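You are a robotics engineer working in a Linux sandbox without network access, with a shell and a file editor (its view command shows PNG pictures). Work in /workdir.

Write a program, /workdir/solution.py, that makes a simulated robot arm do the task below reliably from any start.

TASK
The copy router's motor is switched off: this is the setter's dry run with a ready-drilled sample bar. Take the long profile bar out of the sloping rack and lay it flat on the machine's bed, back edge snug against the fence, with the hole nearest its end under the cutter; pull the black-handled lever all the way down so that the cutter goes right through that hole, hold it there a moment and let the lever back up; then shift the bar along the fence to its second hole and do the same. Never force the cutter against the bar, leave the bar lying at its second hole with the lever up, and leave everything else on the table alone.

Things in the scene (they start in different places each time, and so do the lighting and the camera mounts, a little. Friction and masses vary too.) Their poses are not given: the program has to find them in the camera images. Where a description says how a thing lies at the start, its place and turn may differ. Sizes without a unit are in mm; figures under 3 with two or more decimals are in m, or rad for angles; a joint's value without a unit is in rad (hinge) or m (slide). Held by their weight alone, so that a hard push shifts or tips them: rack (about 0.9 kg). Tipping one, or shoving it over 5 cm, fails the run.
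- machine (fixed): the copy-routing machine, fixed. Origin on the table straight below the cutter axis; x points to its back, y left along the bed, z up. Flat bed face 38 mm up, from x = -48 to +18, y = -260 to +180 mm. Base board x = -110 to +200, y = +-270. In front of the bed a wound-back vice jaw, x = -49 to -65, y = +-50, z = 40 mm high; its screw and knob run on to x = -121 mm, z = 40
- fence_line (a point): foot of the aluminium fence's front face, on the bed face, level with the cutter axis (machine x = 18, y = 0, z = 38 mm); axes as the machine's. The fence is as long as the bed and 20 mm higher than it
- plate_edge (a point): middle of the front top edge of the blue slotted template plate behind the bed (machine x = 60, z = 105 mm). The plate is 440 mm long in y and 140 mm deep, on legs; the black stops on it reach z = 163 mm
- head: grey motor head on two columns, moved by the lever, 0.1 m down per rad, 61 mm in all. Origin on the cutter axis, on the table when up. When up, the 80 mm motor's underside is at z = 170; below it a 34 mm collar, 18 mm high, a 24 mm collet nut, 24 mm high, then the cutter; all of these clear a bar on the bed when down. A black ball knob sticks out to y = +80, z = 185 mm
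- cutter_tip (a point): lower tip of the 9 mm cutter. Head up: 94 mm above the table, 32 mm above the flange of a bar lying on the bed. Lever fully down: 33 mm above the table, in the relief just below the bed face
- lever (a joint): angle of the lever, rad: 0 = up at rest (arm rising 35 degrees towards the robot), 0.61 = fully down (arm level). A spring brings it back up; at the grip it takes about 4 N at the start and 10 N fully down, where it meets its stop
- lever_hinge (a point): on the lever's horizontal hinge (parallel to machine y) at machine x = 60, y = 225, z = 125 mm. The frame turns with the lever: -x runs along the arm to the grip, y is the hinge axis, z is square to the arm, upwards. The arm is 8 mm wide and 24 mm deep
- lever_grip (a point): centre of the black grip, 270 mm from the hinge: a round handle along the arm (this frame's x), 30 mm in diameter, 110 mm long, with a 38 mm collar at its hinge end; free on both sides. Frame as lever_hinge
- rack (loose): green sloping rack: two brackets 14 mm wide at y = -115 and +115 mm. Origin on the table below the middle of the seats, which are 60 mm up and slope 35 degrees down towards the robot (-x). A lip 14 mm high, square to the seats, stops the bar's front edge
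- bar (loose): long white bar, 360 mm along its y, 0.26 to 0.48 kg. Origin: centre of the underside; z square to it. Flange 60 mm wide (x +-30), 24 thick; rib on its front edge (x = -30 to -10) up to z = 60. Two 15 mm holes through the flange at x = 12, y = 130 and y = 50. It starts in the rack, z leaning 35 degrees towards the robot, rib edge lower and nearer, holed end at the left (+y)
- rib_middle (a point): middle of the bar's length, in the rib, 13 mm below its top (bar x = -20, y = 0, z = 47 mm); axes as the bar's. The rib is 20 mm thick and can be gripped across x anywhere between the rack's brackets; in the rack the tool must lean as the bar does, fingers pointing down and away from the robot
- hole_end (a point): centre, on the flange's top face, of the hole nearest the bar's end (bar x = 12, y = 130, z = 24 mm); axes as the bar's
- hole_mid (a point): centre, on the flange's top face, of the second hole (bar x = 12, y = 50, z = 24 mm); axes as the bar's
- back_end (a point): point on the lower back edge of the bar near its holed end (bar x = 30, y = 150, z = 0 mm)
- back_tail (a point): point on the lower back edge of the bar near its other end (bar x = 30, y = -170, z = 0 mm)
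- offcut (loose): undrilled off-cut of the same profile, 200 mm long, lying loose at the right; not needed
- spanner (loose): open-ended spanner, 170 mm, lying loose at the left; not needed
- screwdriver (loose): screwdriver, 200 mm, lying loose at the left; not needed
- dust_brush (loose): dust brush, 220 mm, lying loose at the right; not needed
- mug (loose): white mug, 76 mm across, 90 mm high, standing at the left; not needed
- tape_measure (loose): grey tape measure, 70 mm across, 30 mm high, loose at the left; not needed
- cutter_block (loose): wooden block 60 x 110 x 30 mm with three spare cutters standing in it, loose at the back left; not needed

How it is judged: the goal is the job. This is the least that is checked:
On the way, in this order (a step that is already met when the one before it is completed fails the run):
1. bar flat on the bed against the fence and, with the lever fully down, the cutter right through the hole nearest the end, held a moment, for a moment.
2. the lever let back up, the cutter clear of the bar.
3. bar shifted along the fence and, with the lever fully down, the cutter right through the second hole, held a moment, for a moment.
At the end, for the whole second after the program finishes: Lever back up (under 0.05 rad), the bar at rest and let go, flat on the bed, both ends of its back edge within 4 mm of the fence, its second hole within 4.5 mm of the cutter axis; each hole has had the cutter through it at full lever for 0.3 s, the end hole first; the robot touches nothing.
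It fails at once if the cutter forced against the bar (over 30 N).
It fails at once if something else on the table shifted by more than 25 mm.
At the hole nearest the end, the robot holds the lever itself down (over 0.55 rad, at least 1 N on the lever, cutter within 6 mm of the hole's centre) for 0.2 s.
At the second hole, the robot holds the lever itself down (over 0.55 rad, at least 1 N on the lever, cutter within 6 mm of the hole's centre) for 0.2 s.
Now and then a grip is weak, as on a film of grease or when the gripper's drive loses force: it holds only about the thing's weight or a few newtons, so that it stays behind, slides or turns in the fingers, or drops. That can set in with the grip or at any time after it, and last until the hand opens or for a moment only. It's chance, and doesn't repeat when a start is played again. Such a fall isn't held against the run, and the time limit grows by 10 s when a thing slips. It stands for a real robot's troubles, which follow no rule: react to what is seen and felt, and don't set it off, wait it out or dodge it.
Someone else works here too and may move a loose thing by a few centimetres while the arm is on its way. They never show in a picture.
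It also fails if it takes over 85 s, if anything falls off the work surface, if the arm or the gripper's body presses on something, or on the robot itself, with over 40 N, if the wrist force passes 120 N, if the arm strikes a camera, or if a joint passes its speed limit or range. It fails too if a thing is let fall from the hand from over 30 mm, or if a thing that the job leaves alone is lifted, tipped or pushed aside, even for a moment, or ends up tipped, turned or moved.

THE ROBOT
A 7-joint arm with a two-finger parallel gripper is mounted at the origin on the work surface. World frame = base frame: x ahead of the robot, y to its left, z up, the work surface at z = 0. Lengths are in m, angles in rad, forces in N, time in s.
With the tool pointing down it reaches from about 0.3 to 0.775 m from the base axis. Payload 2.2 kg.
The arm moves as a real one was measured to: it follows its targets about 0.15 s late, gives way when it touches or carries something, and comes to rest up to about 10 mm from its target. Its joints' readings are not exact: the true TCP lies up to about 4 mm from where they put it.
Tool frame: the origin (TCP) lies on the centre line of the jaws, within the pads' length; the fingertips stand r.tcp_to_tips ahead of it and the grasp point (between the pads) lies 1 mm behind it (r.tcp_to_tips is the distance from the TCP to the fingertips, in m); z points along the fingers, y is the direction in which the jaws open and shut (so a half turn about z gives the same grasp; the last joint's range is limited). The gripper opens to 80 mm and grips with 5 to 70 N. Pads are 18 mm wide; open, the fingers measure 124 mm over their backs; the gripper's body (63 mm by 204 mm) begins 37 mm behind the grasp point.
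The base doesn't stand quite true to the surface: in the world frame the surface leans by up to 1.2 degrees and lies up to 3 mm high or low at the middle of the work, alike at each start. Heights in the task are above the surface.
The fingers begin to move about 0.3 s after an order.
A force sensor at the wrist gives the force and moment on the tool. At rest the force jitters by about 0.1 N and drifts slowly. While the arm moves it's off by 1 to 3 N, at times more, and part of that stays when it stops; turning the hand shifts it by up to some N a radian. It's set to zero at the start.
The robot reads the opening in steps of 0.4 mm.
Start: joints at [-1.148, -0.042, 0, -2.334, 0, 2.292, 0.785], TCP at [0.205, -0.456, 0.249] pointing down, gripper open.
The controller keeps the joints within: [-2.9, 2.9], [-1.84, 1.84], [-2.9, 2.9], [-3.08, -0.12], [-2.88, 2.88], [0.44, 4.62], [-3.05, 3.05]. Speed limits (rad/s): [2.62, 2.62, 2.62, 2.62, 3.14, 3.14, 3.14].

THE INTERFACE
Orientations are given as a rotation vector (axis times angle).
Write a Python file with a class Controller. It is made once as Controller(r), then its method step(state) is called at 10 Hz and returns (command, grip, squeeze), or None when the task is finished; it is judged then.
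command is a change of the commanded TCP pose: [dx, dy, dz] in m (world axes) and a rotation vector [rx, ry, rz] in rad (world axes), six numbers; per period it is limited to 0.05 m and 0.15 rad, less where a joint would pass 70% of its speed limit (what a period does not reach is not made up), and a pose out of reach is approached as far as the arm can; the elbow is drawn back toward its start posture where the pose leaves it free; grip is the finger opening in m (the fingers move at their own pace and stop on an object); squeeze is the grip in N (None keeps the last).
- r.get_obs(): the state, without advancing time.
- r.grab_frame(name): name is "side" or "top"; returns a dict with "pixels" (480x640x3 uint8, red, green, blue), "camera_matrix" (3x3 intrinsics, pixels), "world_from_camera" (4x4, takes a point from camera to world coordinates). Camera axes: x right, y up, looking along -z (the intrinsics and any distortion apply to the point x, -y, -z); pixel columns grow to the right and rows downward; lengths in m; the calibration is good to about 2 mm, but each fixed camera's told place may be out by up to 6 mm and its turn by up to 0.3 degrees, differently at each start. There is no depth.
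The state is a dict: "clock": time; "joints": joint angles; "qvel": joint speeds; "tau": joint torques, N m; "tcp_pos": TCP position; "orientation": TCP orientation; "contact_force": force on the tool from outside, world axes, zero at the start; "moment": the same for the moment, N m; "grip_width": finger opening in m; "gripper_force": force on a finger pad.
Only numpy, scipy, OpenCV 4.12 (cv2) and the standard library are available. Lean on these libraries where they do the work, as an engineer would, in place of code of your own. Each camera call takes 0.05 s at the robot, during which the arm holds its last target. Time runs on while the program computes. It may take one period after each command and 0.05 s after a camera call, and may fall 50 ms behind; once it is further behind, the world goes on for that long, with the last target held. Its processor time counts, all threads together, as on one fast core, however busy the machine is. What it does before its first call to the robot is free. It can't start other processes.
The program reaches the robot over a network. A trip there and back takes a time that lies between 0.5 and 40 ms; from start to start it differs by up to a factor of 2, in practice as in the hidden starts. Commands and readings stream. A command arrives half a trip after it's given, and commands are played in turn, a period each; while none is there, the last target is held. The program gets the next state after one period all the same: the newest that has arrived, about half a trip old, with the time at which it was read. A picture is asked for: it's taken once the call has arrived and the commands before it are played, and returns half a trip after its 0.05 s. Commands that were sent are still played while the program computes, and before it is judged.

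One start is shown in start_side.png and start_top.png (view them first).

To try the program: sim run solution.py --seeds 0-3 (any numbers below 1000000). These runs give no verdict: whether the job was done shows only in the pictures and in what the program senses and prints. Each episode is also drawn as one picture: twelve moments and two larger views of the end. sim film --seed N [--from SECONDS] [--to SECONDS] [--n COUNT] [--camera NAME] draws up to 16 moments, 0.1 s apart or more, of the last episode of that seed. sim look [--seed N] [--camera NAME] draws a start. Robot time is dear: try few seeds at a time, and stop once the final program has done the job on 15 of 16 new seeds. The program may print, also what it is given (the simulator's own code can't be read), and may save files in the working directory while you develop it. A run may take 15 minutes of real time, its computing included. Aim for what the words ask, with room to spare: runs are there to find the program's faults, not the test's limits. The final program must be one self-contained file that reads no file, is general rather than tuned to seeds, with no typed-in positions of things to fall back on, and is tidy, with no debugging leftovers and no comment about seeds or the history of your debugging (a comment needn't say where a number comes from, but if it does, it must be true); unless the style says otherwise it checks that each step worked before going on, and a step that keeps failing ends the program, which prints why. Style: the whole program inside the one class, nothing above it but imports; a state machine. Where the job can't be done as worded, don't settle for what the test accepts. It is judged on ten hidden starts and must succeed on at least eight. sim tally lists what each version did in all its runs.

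View /workdir/start_side.png

View /workdir/start_top.png

```bash
cd /workdir; ls -la; sim --help; sim run --help; sim look --help; sim film --help; nproc; python3 -V
```

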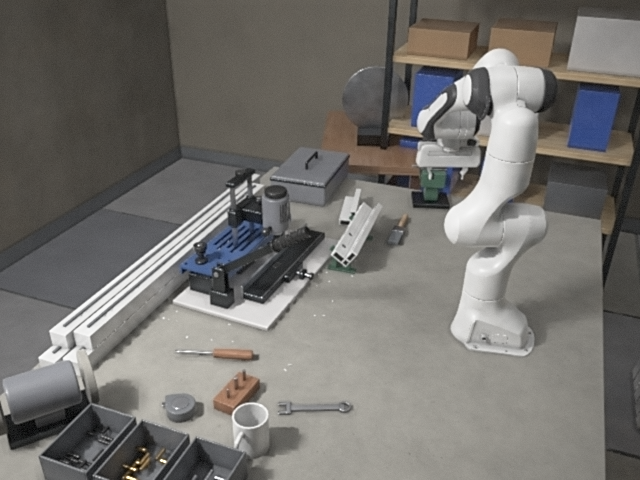

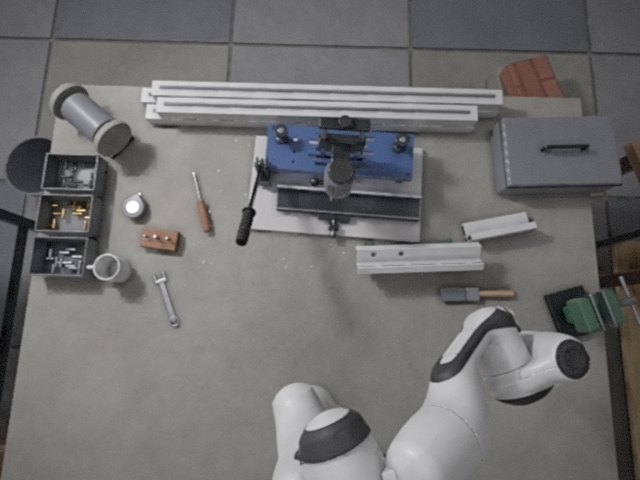

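```text
total 824
drwxr-xr-x  3 agent agent   4096 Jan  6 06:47 .
drwxr-xr-x 23 root  root    4096 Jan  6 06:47 ..
drwxr-xr-x  2 agent agent   4096 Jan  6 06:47 pics
-rw-r--r--  1 agent agent 430127 Jan  1  1970 start_side.png
-rw-r--r--  1 agent agent 395708 Jan  1  1970 start_top.png
usage: sim [-h] {run,look,film,tally} ...

positional arguments:
  {run,look,film,tally}

options:
  -h, --help            show this help message and exit
usage: sim run [-h] [--seeds SEEDS] [--film] program

positional arguments:
  program

options:
  -h, --help     show this help message and exit
  --seeds SEEDS
  --film
usage: sim look [-h] [--seed SEED] [--camera CAMERA]

options:
  -h, --help       show this help message and exit
  --seed SEED
  --camera CAMERA
usage: sim film [-h] [--seed SEED] [--from START] [--to STOP] [--n N]
                [--camera CAMERA]

options:
  -h, --help       show this help message and exit
  --seed SEED
  --from START
  --to STOP
  --n N
  --camera CAMERA
4
Python 3.13.15
```

```bash
cd /workdir; mkdir -p data; cat > grab.py <<'E'
import numpy as np, pickle, time, os
class Controller:
    def __init__(s, r):
        s.r=r
        o=r.get_obs()
        d={'obs':o,'tips':r.tcp_to_tips}
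        for n in ('side','top'):
            d[n]=[r.grab_frame(n) for _ in range(3)]
        k=len(os.listdir('data'))
        pickle.dump(d,open('data/s%02d.pkl'%k,'wb'))
        print(k,o,r.tcp_to_tips,[a for a in dir(r) if a[0]!='_'])
        for n in ('side','top'): print({a:b for a,b in d[n][0].items() if a!='pixels'})
    def step(s,st): return None
E
sim run grab.py --seeds 0-0; sim look --seed 1; ls pics data; python3 -c "import cv2,scipy,matplotlib"
```

```text
seed 0: ran (1.61 s)
  peaks (forces smoothed over 0.04 s; joint_speed as a share of its limit): {'wrist_N': 0.07, 'joint_speed': 0.0}
  printed:
    0 {'clock': 0.0, 'joints': array([-1.14810902e+00, -4.26013931e-02,  1.17188772e-04, -2.33723992e+00,
           -2.18881392e-08,  2.29222376e+00,  7.85416890e-01]), 'qvel': array([-0.0032531 , -0.00156701, -0.00247889, -0.00068159,  0.00134215,
            0.00492265,  0.00066139]), 'tau': array([  0.38909343, -26.96675993,   0.36461768,  21.35034423,
             0.46823579,   2.46025815,   0.04027322]), 'tcp_pos': array([ 0.2046721 , -0.45488814,  0.2483184 ]), 'orientation': array([-2.63699862,  1.70517514,  0.00318819]), 'contact_force': array([0., 0., 0.]), 'moment': array([-0.00160423, -0.00103768, -0.00241302]), 'gripper_force': 0.0, 'grip_width': 0.080514} 0.008 ['Unreachable', 'get_obs', 'grab_frame', 'tcp_to_tips']
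    {'camera_matrix': array([[630.84675367,   0.        , 326.50621993],
           [  0.        , 630.84675367, 248.50718941],
           [  0.        ,   0.        ,   1.        ]]), 'world_from_camera': array([[-0.93254939,  0.19678832, -0.30269787, -0.08438396],
           [-0.35967407, -0.4334401 ,  0.82629549,  1.48318297],
           [ 0.03140391,  0.87943393,  0.47498395,  1.01596933],
           [ 0.        ,  0.        ,  0.        ,  1.        ]])}
    {'camera_matrix': array([[427.29771141,   0.        , 312.04674121],
           [  0.        , 427.29771141, 239.39172068],
           [  0.        ,   0.        ,   1.        ]]), 'world_from_camera': array([[-0.00724387,  0.98758708, -0.15690533,  0.27664187],
           [-0.99994839, -0.00603628,  0.00817145,  0.01579913],
           [ 0.0071229 ,  0.15695642,  0.98757984,  1.30256862],
           [ 0.        ,  0.        ,  0.        ,  1.        ]])}
1 run
picture: /workdir/pics/look_1.png
data:
s00.pkl

pics:
look_1.png
Traceback (most recent call last):
  File "<string>", line 1, in <module>
    import cv2,scipy,matplotlib
ModuleNotFoundError: No module named 'matplotlib'
```

```bash
cd /workdir; sim run grab.py --seeds 1-11 | grep -E "^seed|picture"; ls data pics; cat > show.py <<'E'
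import pickle,cv2,numpy as np,glob
fs=sorted(glob.glob('data/s*.pkl'))
ims=[pickle.load(open(f,'rb'))['top'][0]['pixels'][...,::-1] for f in fs]
cv2.imwrite('pics/tops.png',np.vstack([np.hstack([i[60:340,120:560] for i in ims[k:k+3]]) for k in range(0,12,3)]))
ims2=[pickle.load(open(f,'rb'))['side'][0]['pixels'][...,::-1] for f in fs]
cv2.imwrite('pics/sides.png',np.vstack([np.hstack([i[110:390,100:500] for i in ims2[k:k+3]]) for k in range(0,12,3)]))
d=pickle.load(open(fs[0],'rb'))
a=np.mean([f['pixels'][...,::-1] for f in d['top']],0).astype(np.uint8)
cv2.imwrite('pics/z_top.png',cv2.resize(a[100:300,220:520],None,fx=5,fy=5,interpolation=cv2.INTER_CUBIC))
a=np.mean([f['pixels'][...,::-1] for f in d['side']],0).astype(np.uint8)
cv2.imwrite('pics/z_side.png',cv2.resize(a[150:340,160:410],None,fx=6,fy=6,interpolation=cv2.INTER_CUBIC))
E
python3 show.py
```

View /workdir/pics/tops.png

View /workdir/pics/sides.png

View /workdir/pics/z_top.png

View /workdir/pics/z_side.png

```text
seed 1: ran (1.61 s)
seed 2: ran (1.61 s)
seed 3: ran (1.61 s)
seed 4: ran (1.61 s)
seed 5: ran (1.61 s)
seed 6: ran (1.61 s)
seed 7: ran (1.61 s)
seed 8: ran (1.61 s)
seed 9: ran (1.61 s)
seed 10: ran (1.61 s)
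seed 11: ran (1.61 s)
data:
s00.pkl
s01.pkl
s02.pkl
s03.pkl
s04.pkl
s05.pkl
s06.pkl
s07.pkl
s08.pkl
s09.pkl
s10.pkl
s11.pkl

pics:
look_1.png
```

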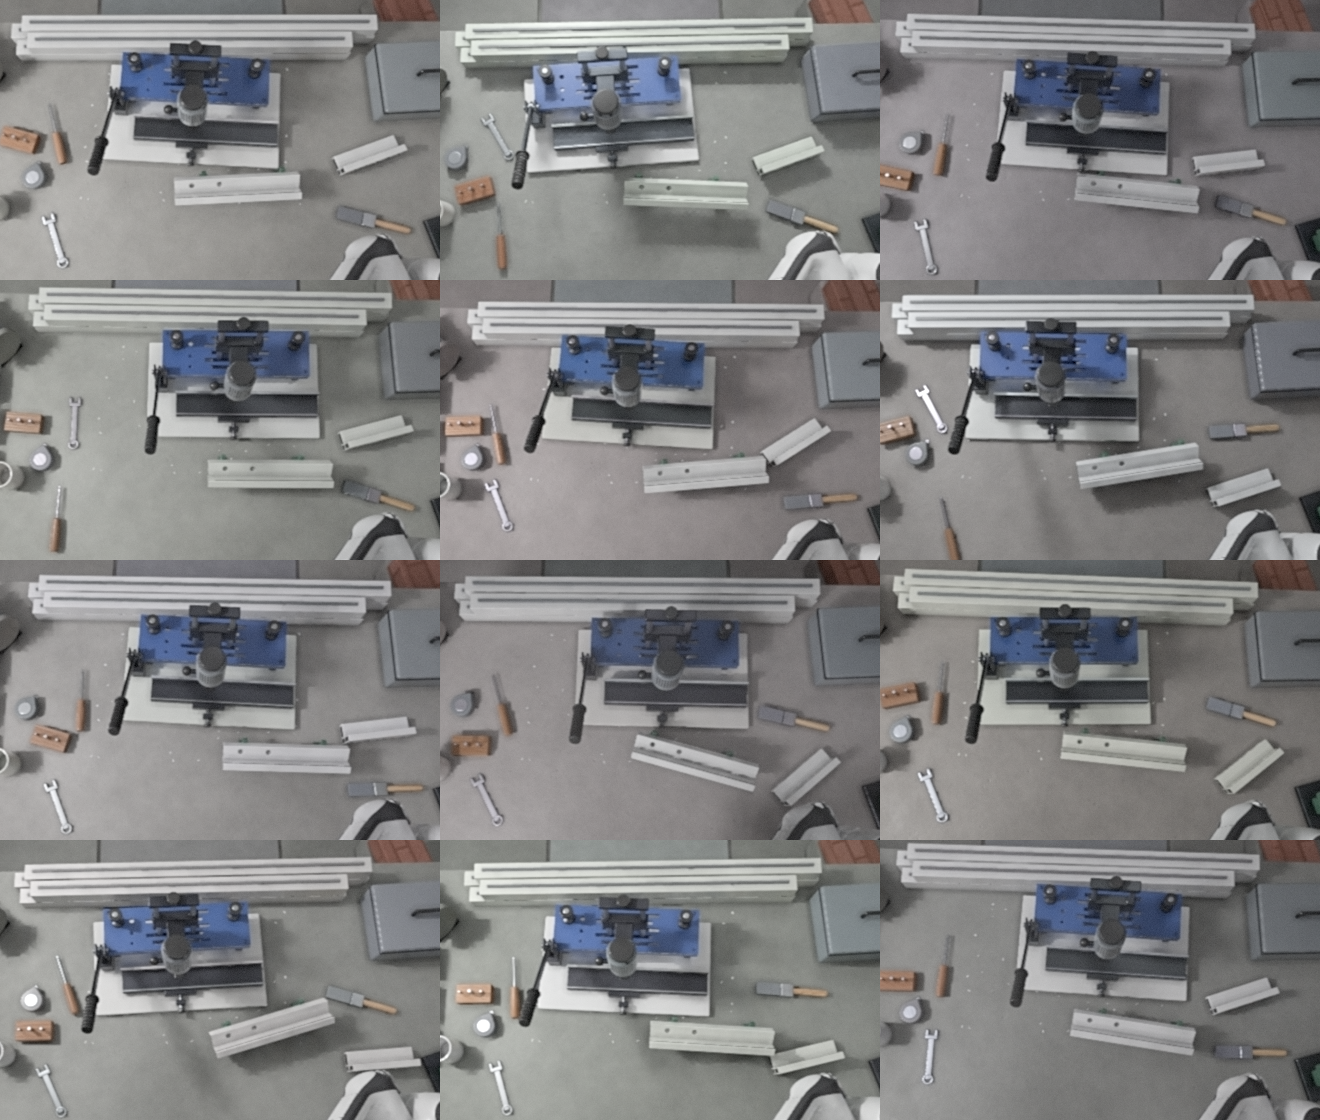

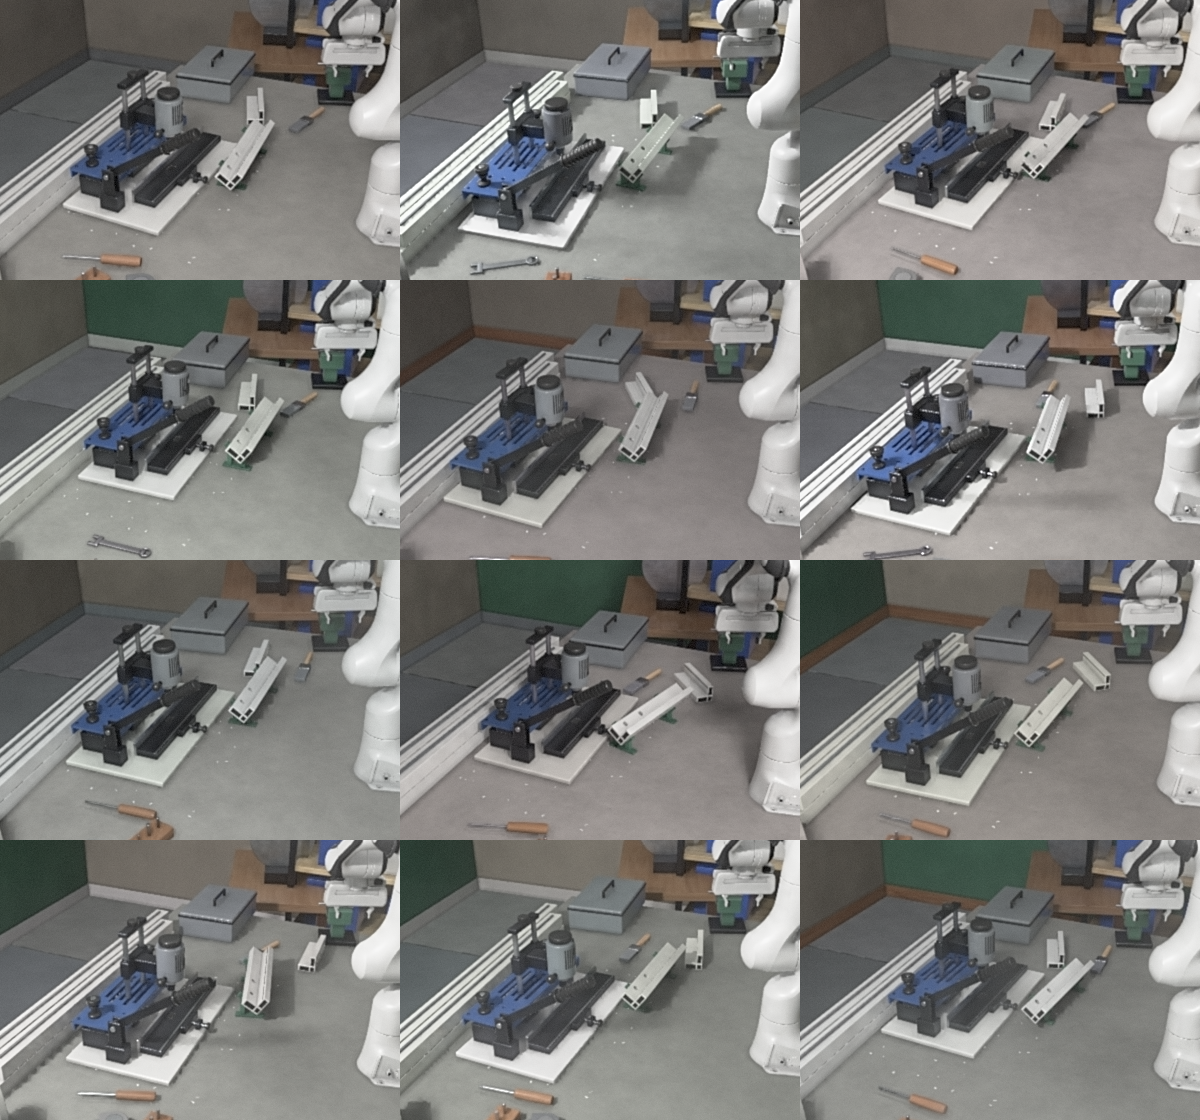

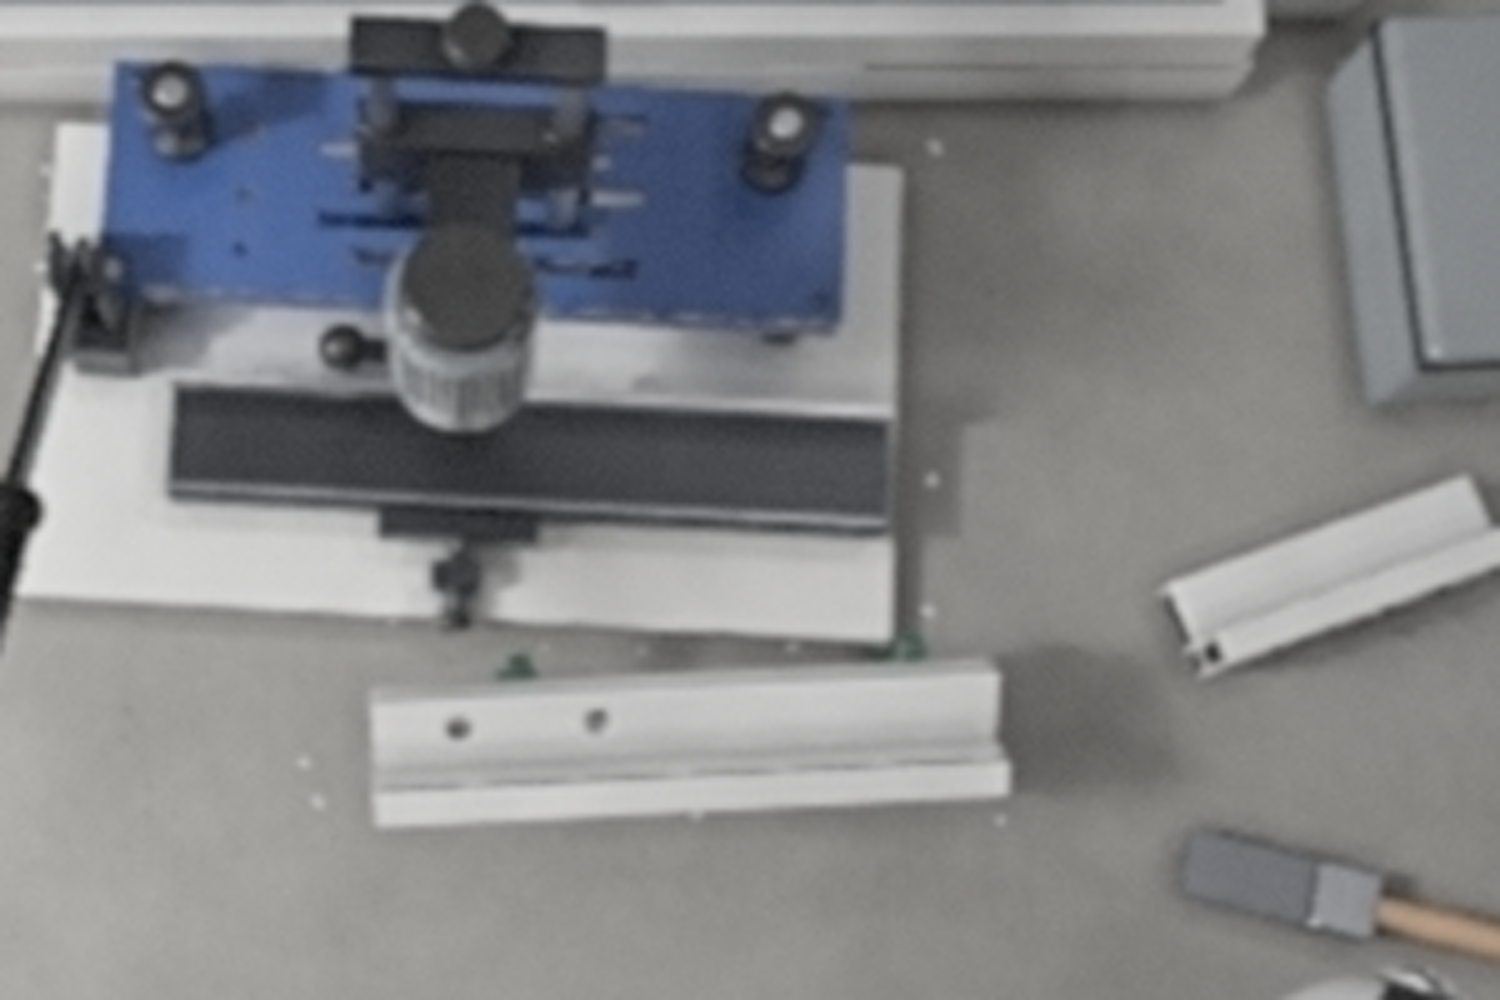

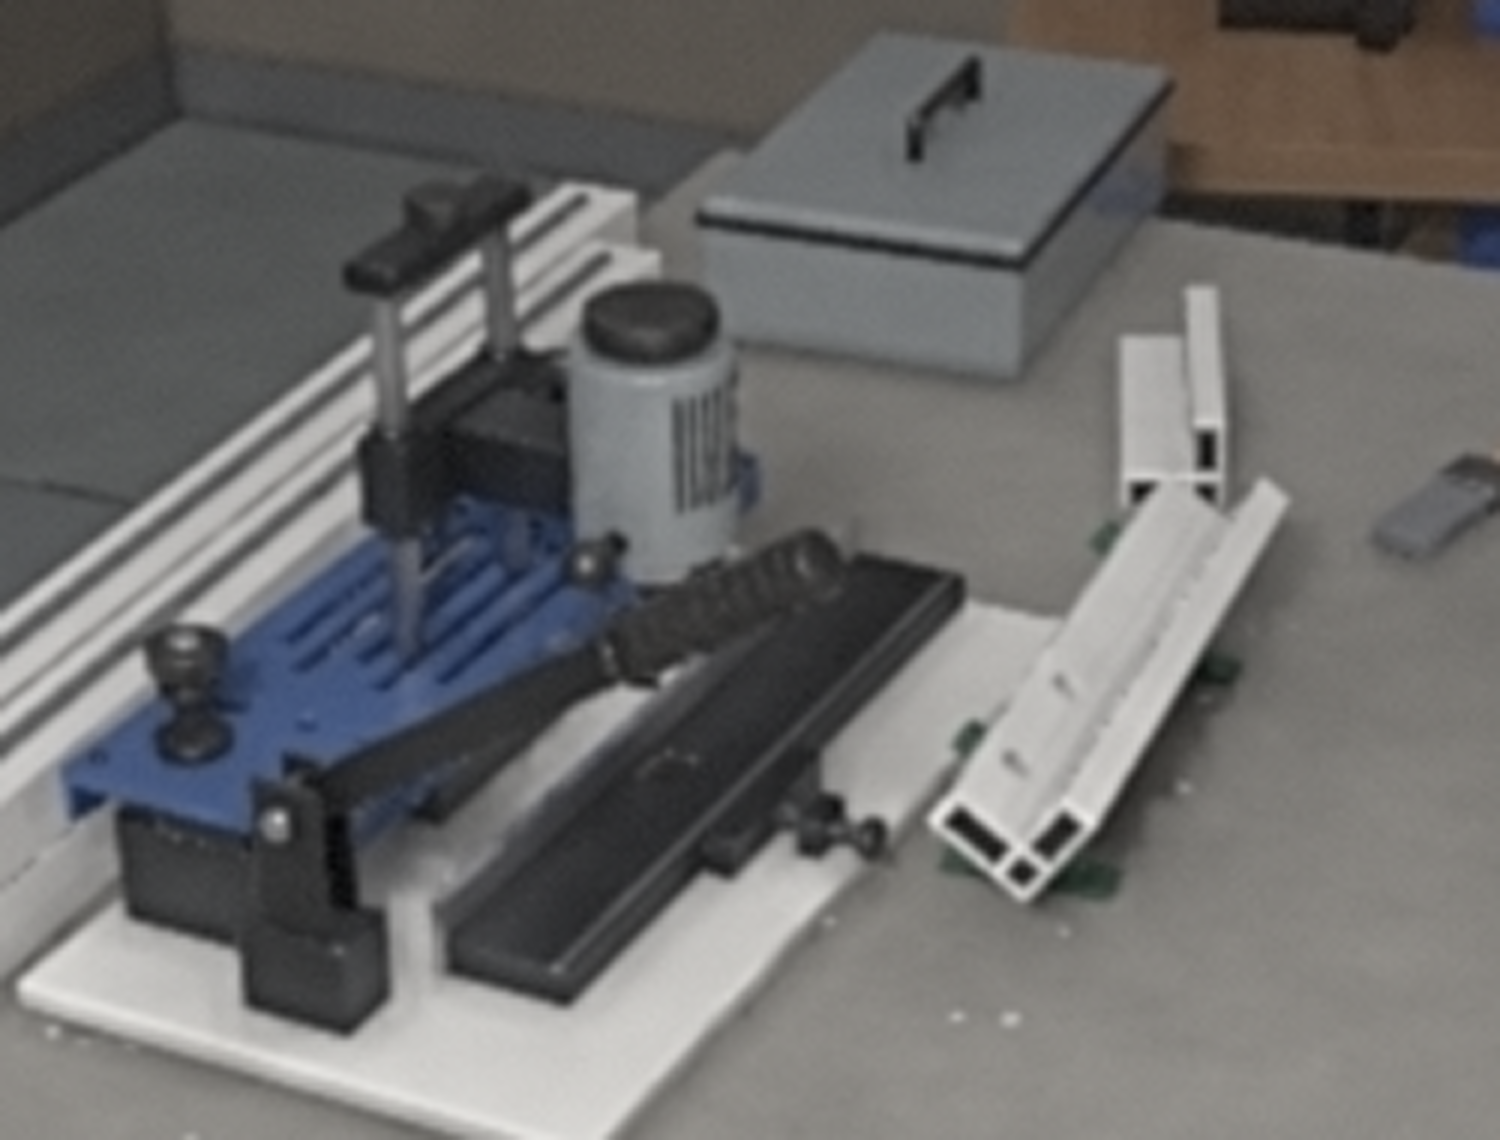

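```bash
cd /workdir; cat > m0.py <<'E'
import pickle,cv2,numpy as np,glob
from scipy.spatial.transform import Rotation as Ro
def proj(f,P):
    T=f['world_from_camera'];K=f['camera_matrix']
    c=(P-T[:3,3])@T[:3,:3]
    return np.stack([K[0,2]+K[0,0]*c[...,0]/-c[...,2],K[1,2]+K[1,1]*c[...,1]/c[...,2]],-1)
def back(f,uv,z):
    T=f['world_from_camera'];K=f['camera_matrix']
    d=np.stack([(uv[:,0]-K[0,2])/K[0,0],-(uv[:,1]-K[1,2])/K[0,0],-np.ones(len(uv))],-1)@T[:3,:3].T
    return T[:3,3]+d*((z-T[2,3])/d[:,2])[:,None]
outs=[]
for fn in sorted(glob.glob('data/s*.pkl')):
    d=pickle.load(open(fn,'rb'));f=d['top'][0]
    im=f['pixels'].astype(float)
    b=(im[...,2]-im[...,0])/(im.sum(2)/3+20)
    m=cv2.morphologyEx((b>0.35).astype(np.uint8),cv2.MORPH_OPEN,np.ones((3,3)))
    v,u=np.nonzero(m);P=back(f,np.c_[u,v].astype(float),0.105)
    r=cv2.minAreaRect(P[:,:2].astype(np.float32));print(fn,np.round(r[0],3),np.round(r[1],3),round(r[2],1),f['world_from_camera'][:3,3].round(3),d['side'][0]['world_from_camera'][:3,3].round(3), np.std(im-d['top'][1]['pixels']).round(2))
    yaw=np.radians((r[2]+45)%90-45);R=Ro.from_euler('z',yaw).as_matrix();o=np.r_[r[0],0]-R@[.13,0,0]
    if len(outs)<2:
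      row=[]
      for n,(u0,v0,w,h) in (('top',(220,100,230,170)),('side',(160,165,230,170))):
        f=d[n][0];a=np.mean([g['pixels'][...,::-1] for g in d[n]],0);a=(255*(a/255)**.7).astype(np.uint8)
        a=cv2.resize(a[v0:v0+h,u0:u0+w],None,fx=4,fy=4,interpolation=cv2.INTER_CUBIC)
        for x0,x1,y0,y1,z in [(-110,200,-270,270,14),(-48,18,-260,180,38),(60,200,-220,220,105),(18,28,-260,180,58)]:
            q=proj(f,np.array([[x0,y0,z],[x1,y0,z],[x1,y1,z],[x0,y1,z]])/1000@R.T+o)
            cv2.polylines(a,[np.int32(((q-[u0,v0]+.5)*4-.5)*16)],True,(0,0,255),1,cv2.LINE_AA,4)
        row.append(a)
      outs.append(np.hstack(row))
cv2.imwrite('pics/o.png',np.vstack(outs))
E
python3 m0.py
```

View /workdir/pics/o.png

```text
data/s00.pkl [ 0.772 -0.003] [0.43  0.141] 87.1 [0.277 0.016 1.303] [-0.084  1.483  1.016] 2.72
data/s01.pkl [0.762 0.088] [0.134 0.42 ] 1.6 [0.259 0.026 1.324] [-0.085  1.498  1.03 ] 2.64
data/s02.pkl [ 0.758 -0.034] [0.429 0.137] 87.5 [0.271 0.043 1.329] [-0.088  1.502  1.052] 3.12
data/s03.pkl [ 0.771 -0.088] [0.134 0.43 ] 1.3 [0.284 0.027 1.33 ] [-0.105  1.507  1.017] 2.79
data/s04.pkl [0.772 0.032] [0.431 0.142] 87.5 [0.261 0.013 1.327] [-0.069  1.471  1.045] 2.79
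data/s05.pkl [0.772 0.058] [0.429 0.144] 89.5 [0.269 0.038 1.315] [-0.102  1.494  1.036] 3.01
data/s06.pkl [ 0.764 -0.019] [0.429 0.138] 89.1 [0.256 0.017 1.308] [-0.103  1.479  1.037] 2.78
data/s07.pkl [ 0.761 -0.089] [0.422 0.119] 88.6 [0.296 0.012 1.317] [-0.084  1.484  1.029] 3.06
data/s08.pkl [0.763 0.031] [0.133 0.427] 2.2 [0.291 0.035 1.319] [-0.069  1.485  1.054] 3.06
data/s09.pkl [0.761 0.053] [0.142 0.43 ] 1.9 [0.27  0.026 1.328] [-0.071  1.5    1.038] 2.73
data/s10.pkl [0.739 0.046] [0.429 0.137] 87.8 [0.267 0.018 1.334] [-0.077  1.481  1.058] 2.61
data/s11.pkl [ 0.771 -0.096] [0.429 0.136] 87.8 [0.296 0.017 1.334] [-0.067  1.502  1.055] 3.06
```

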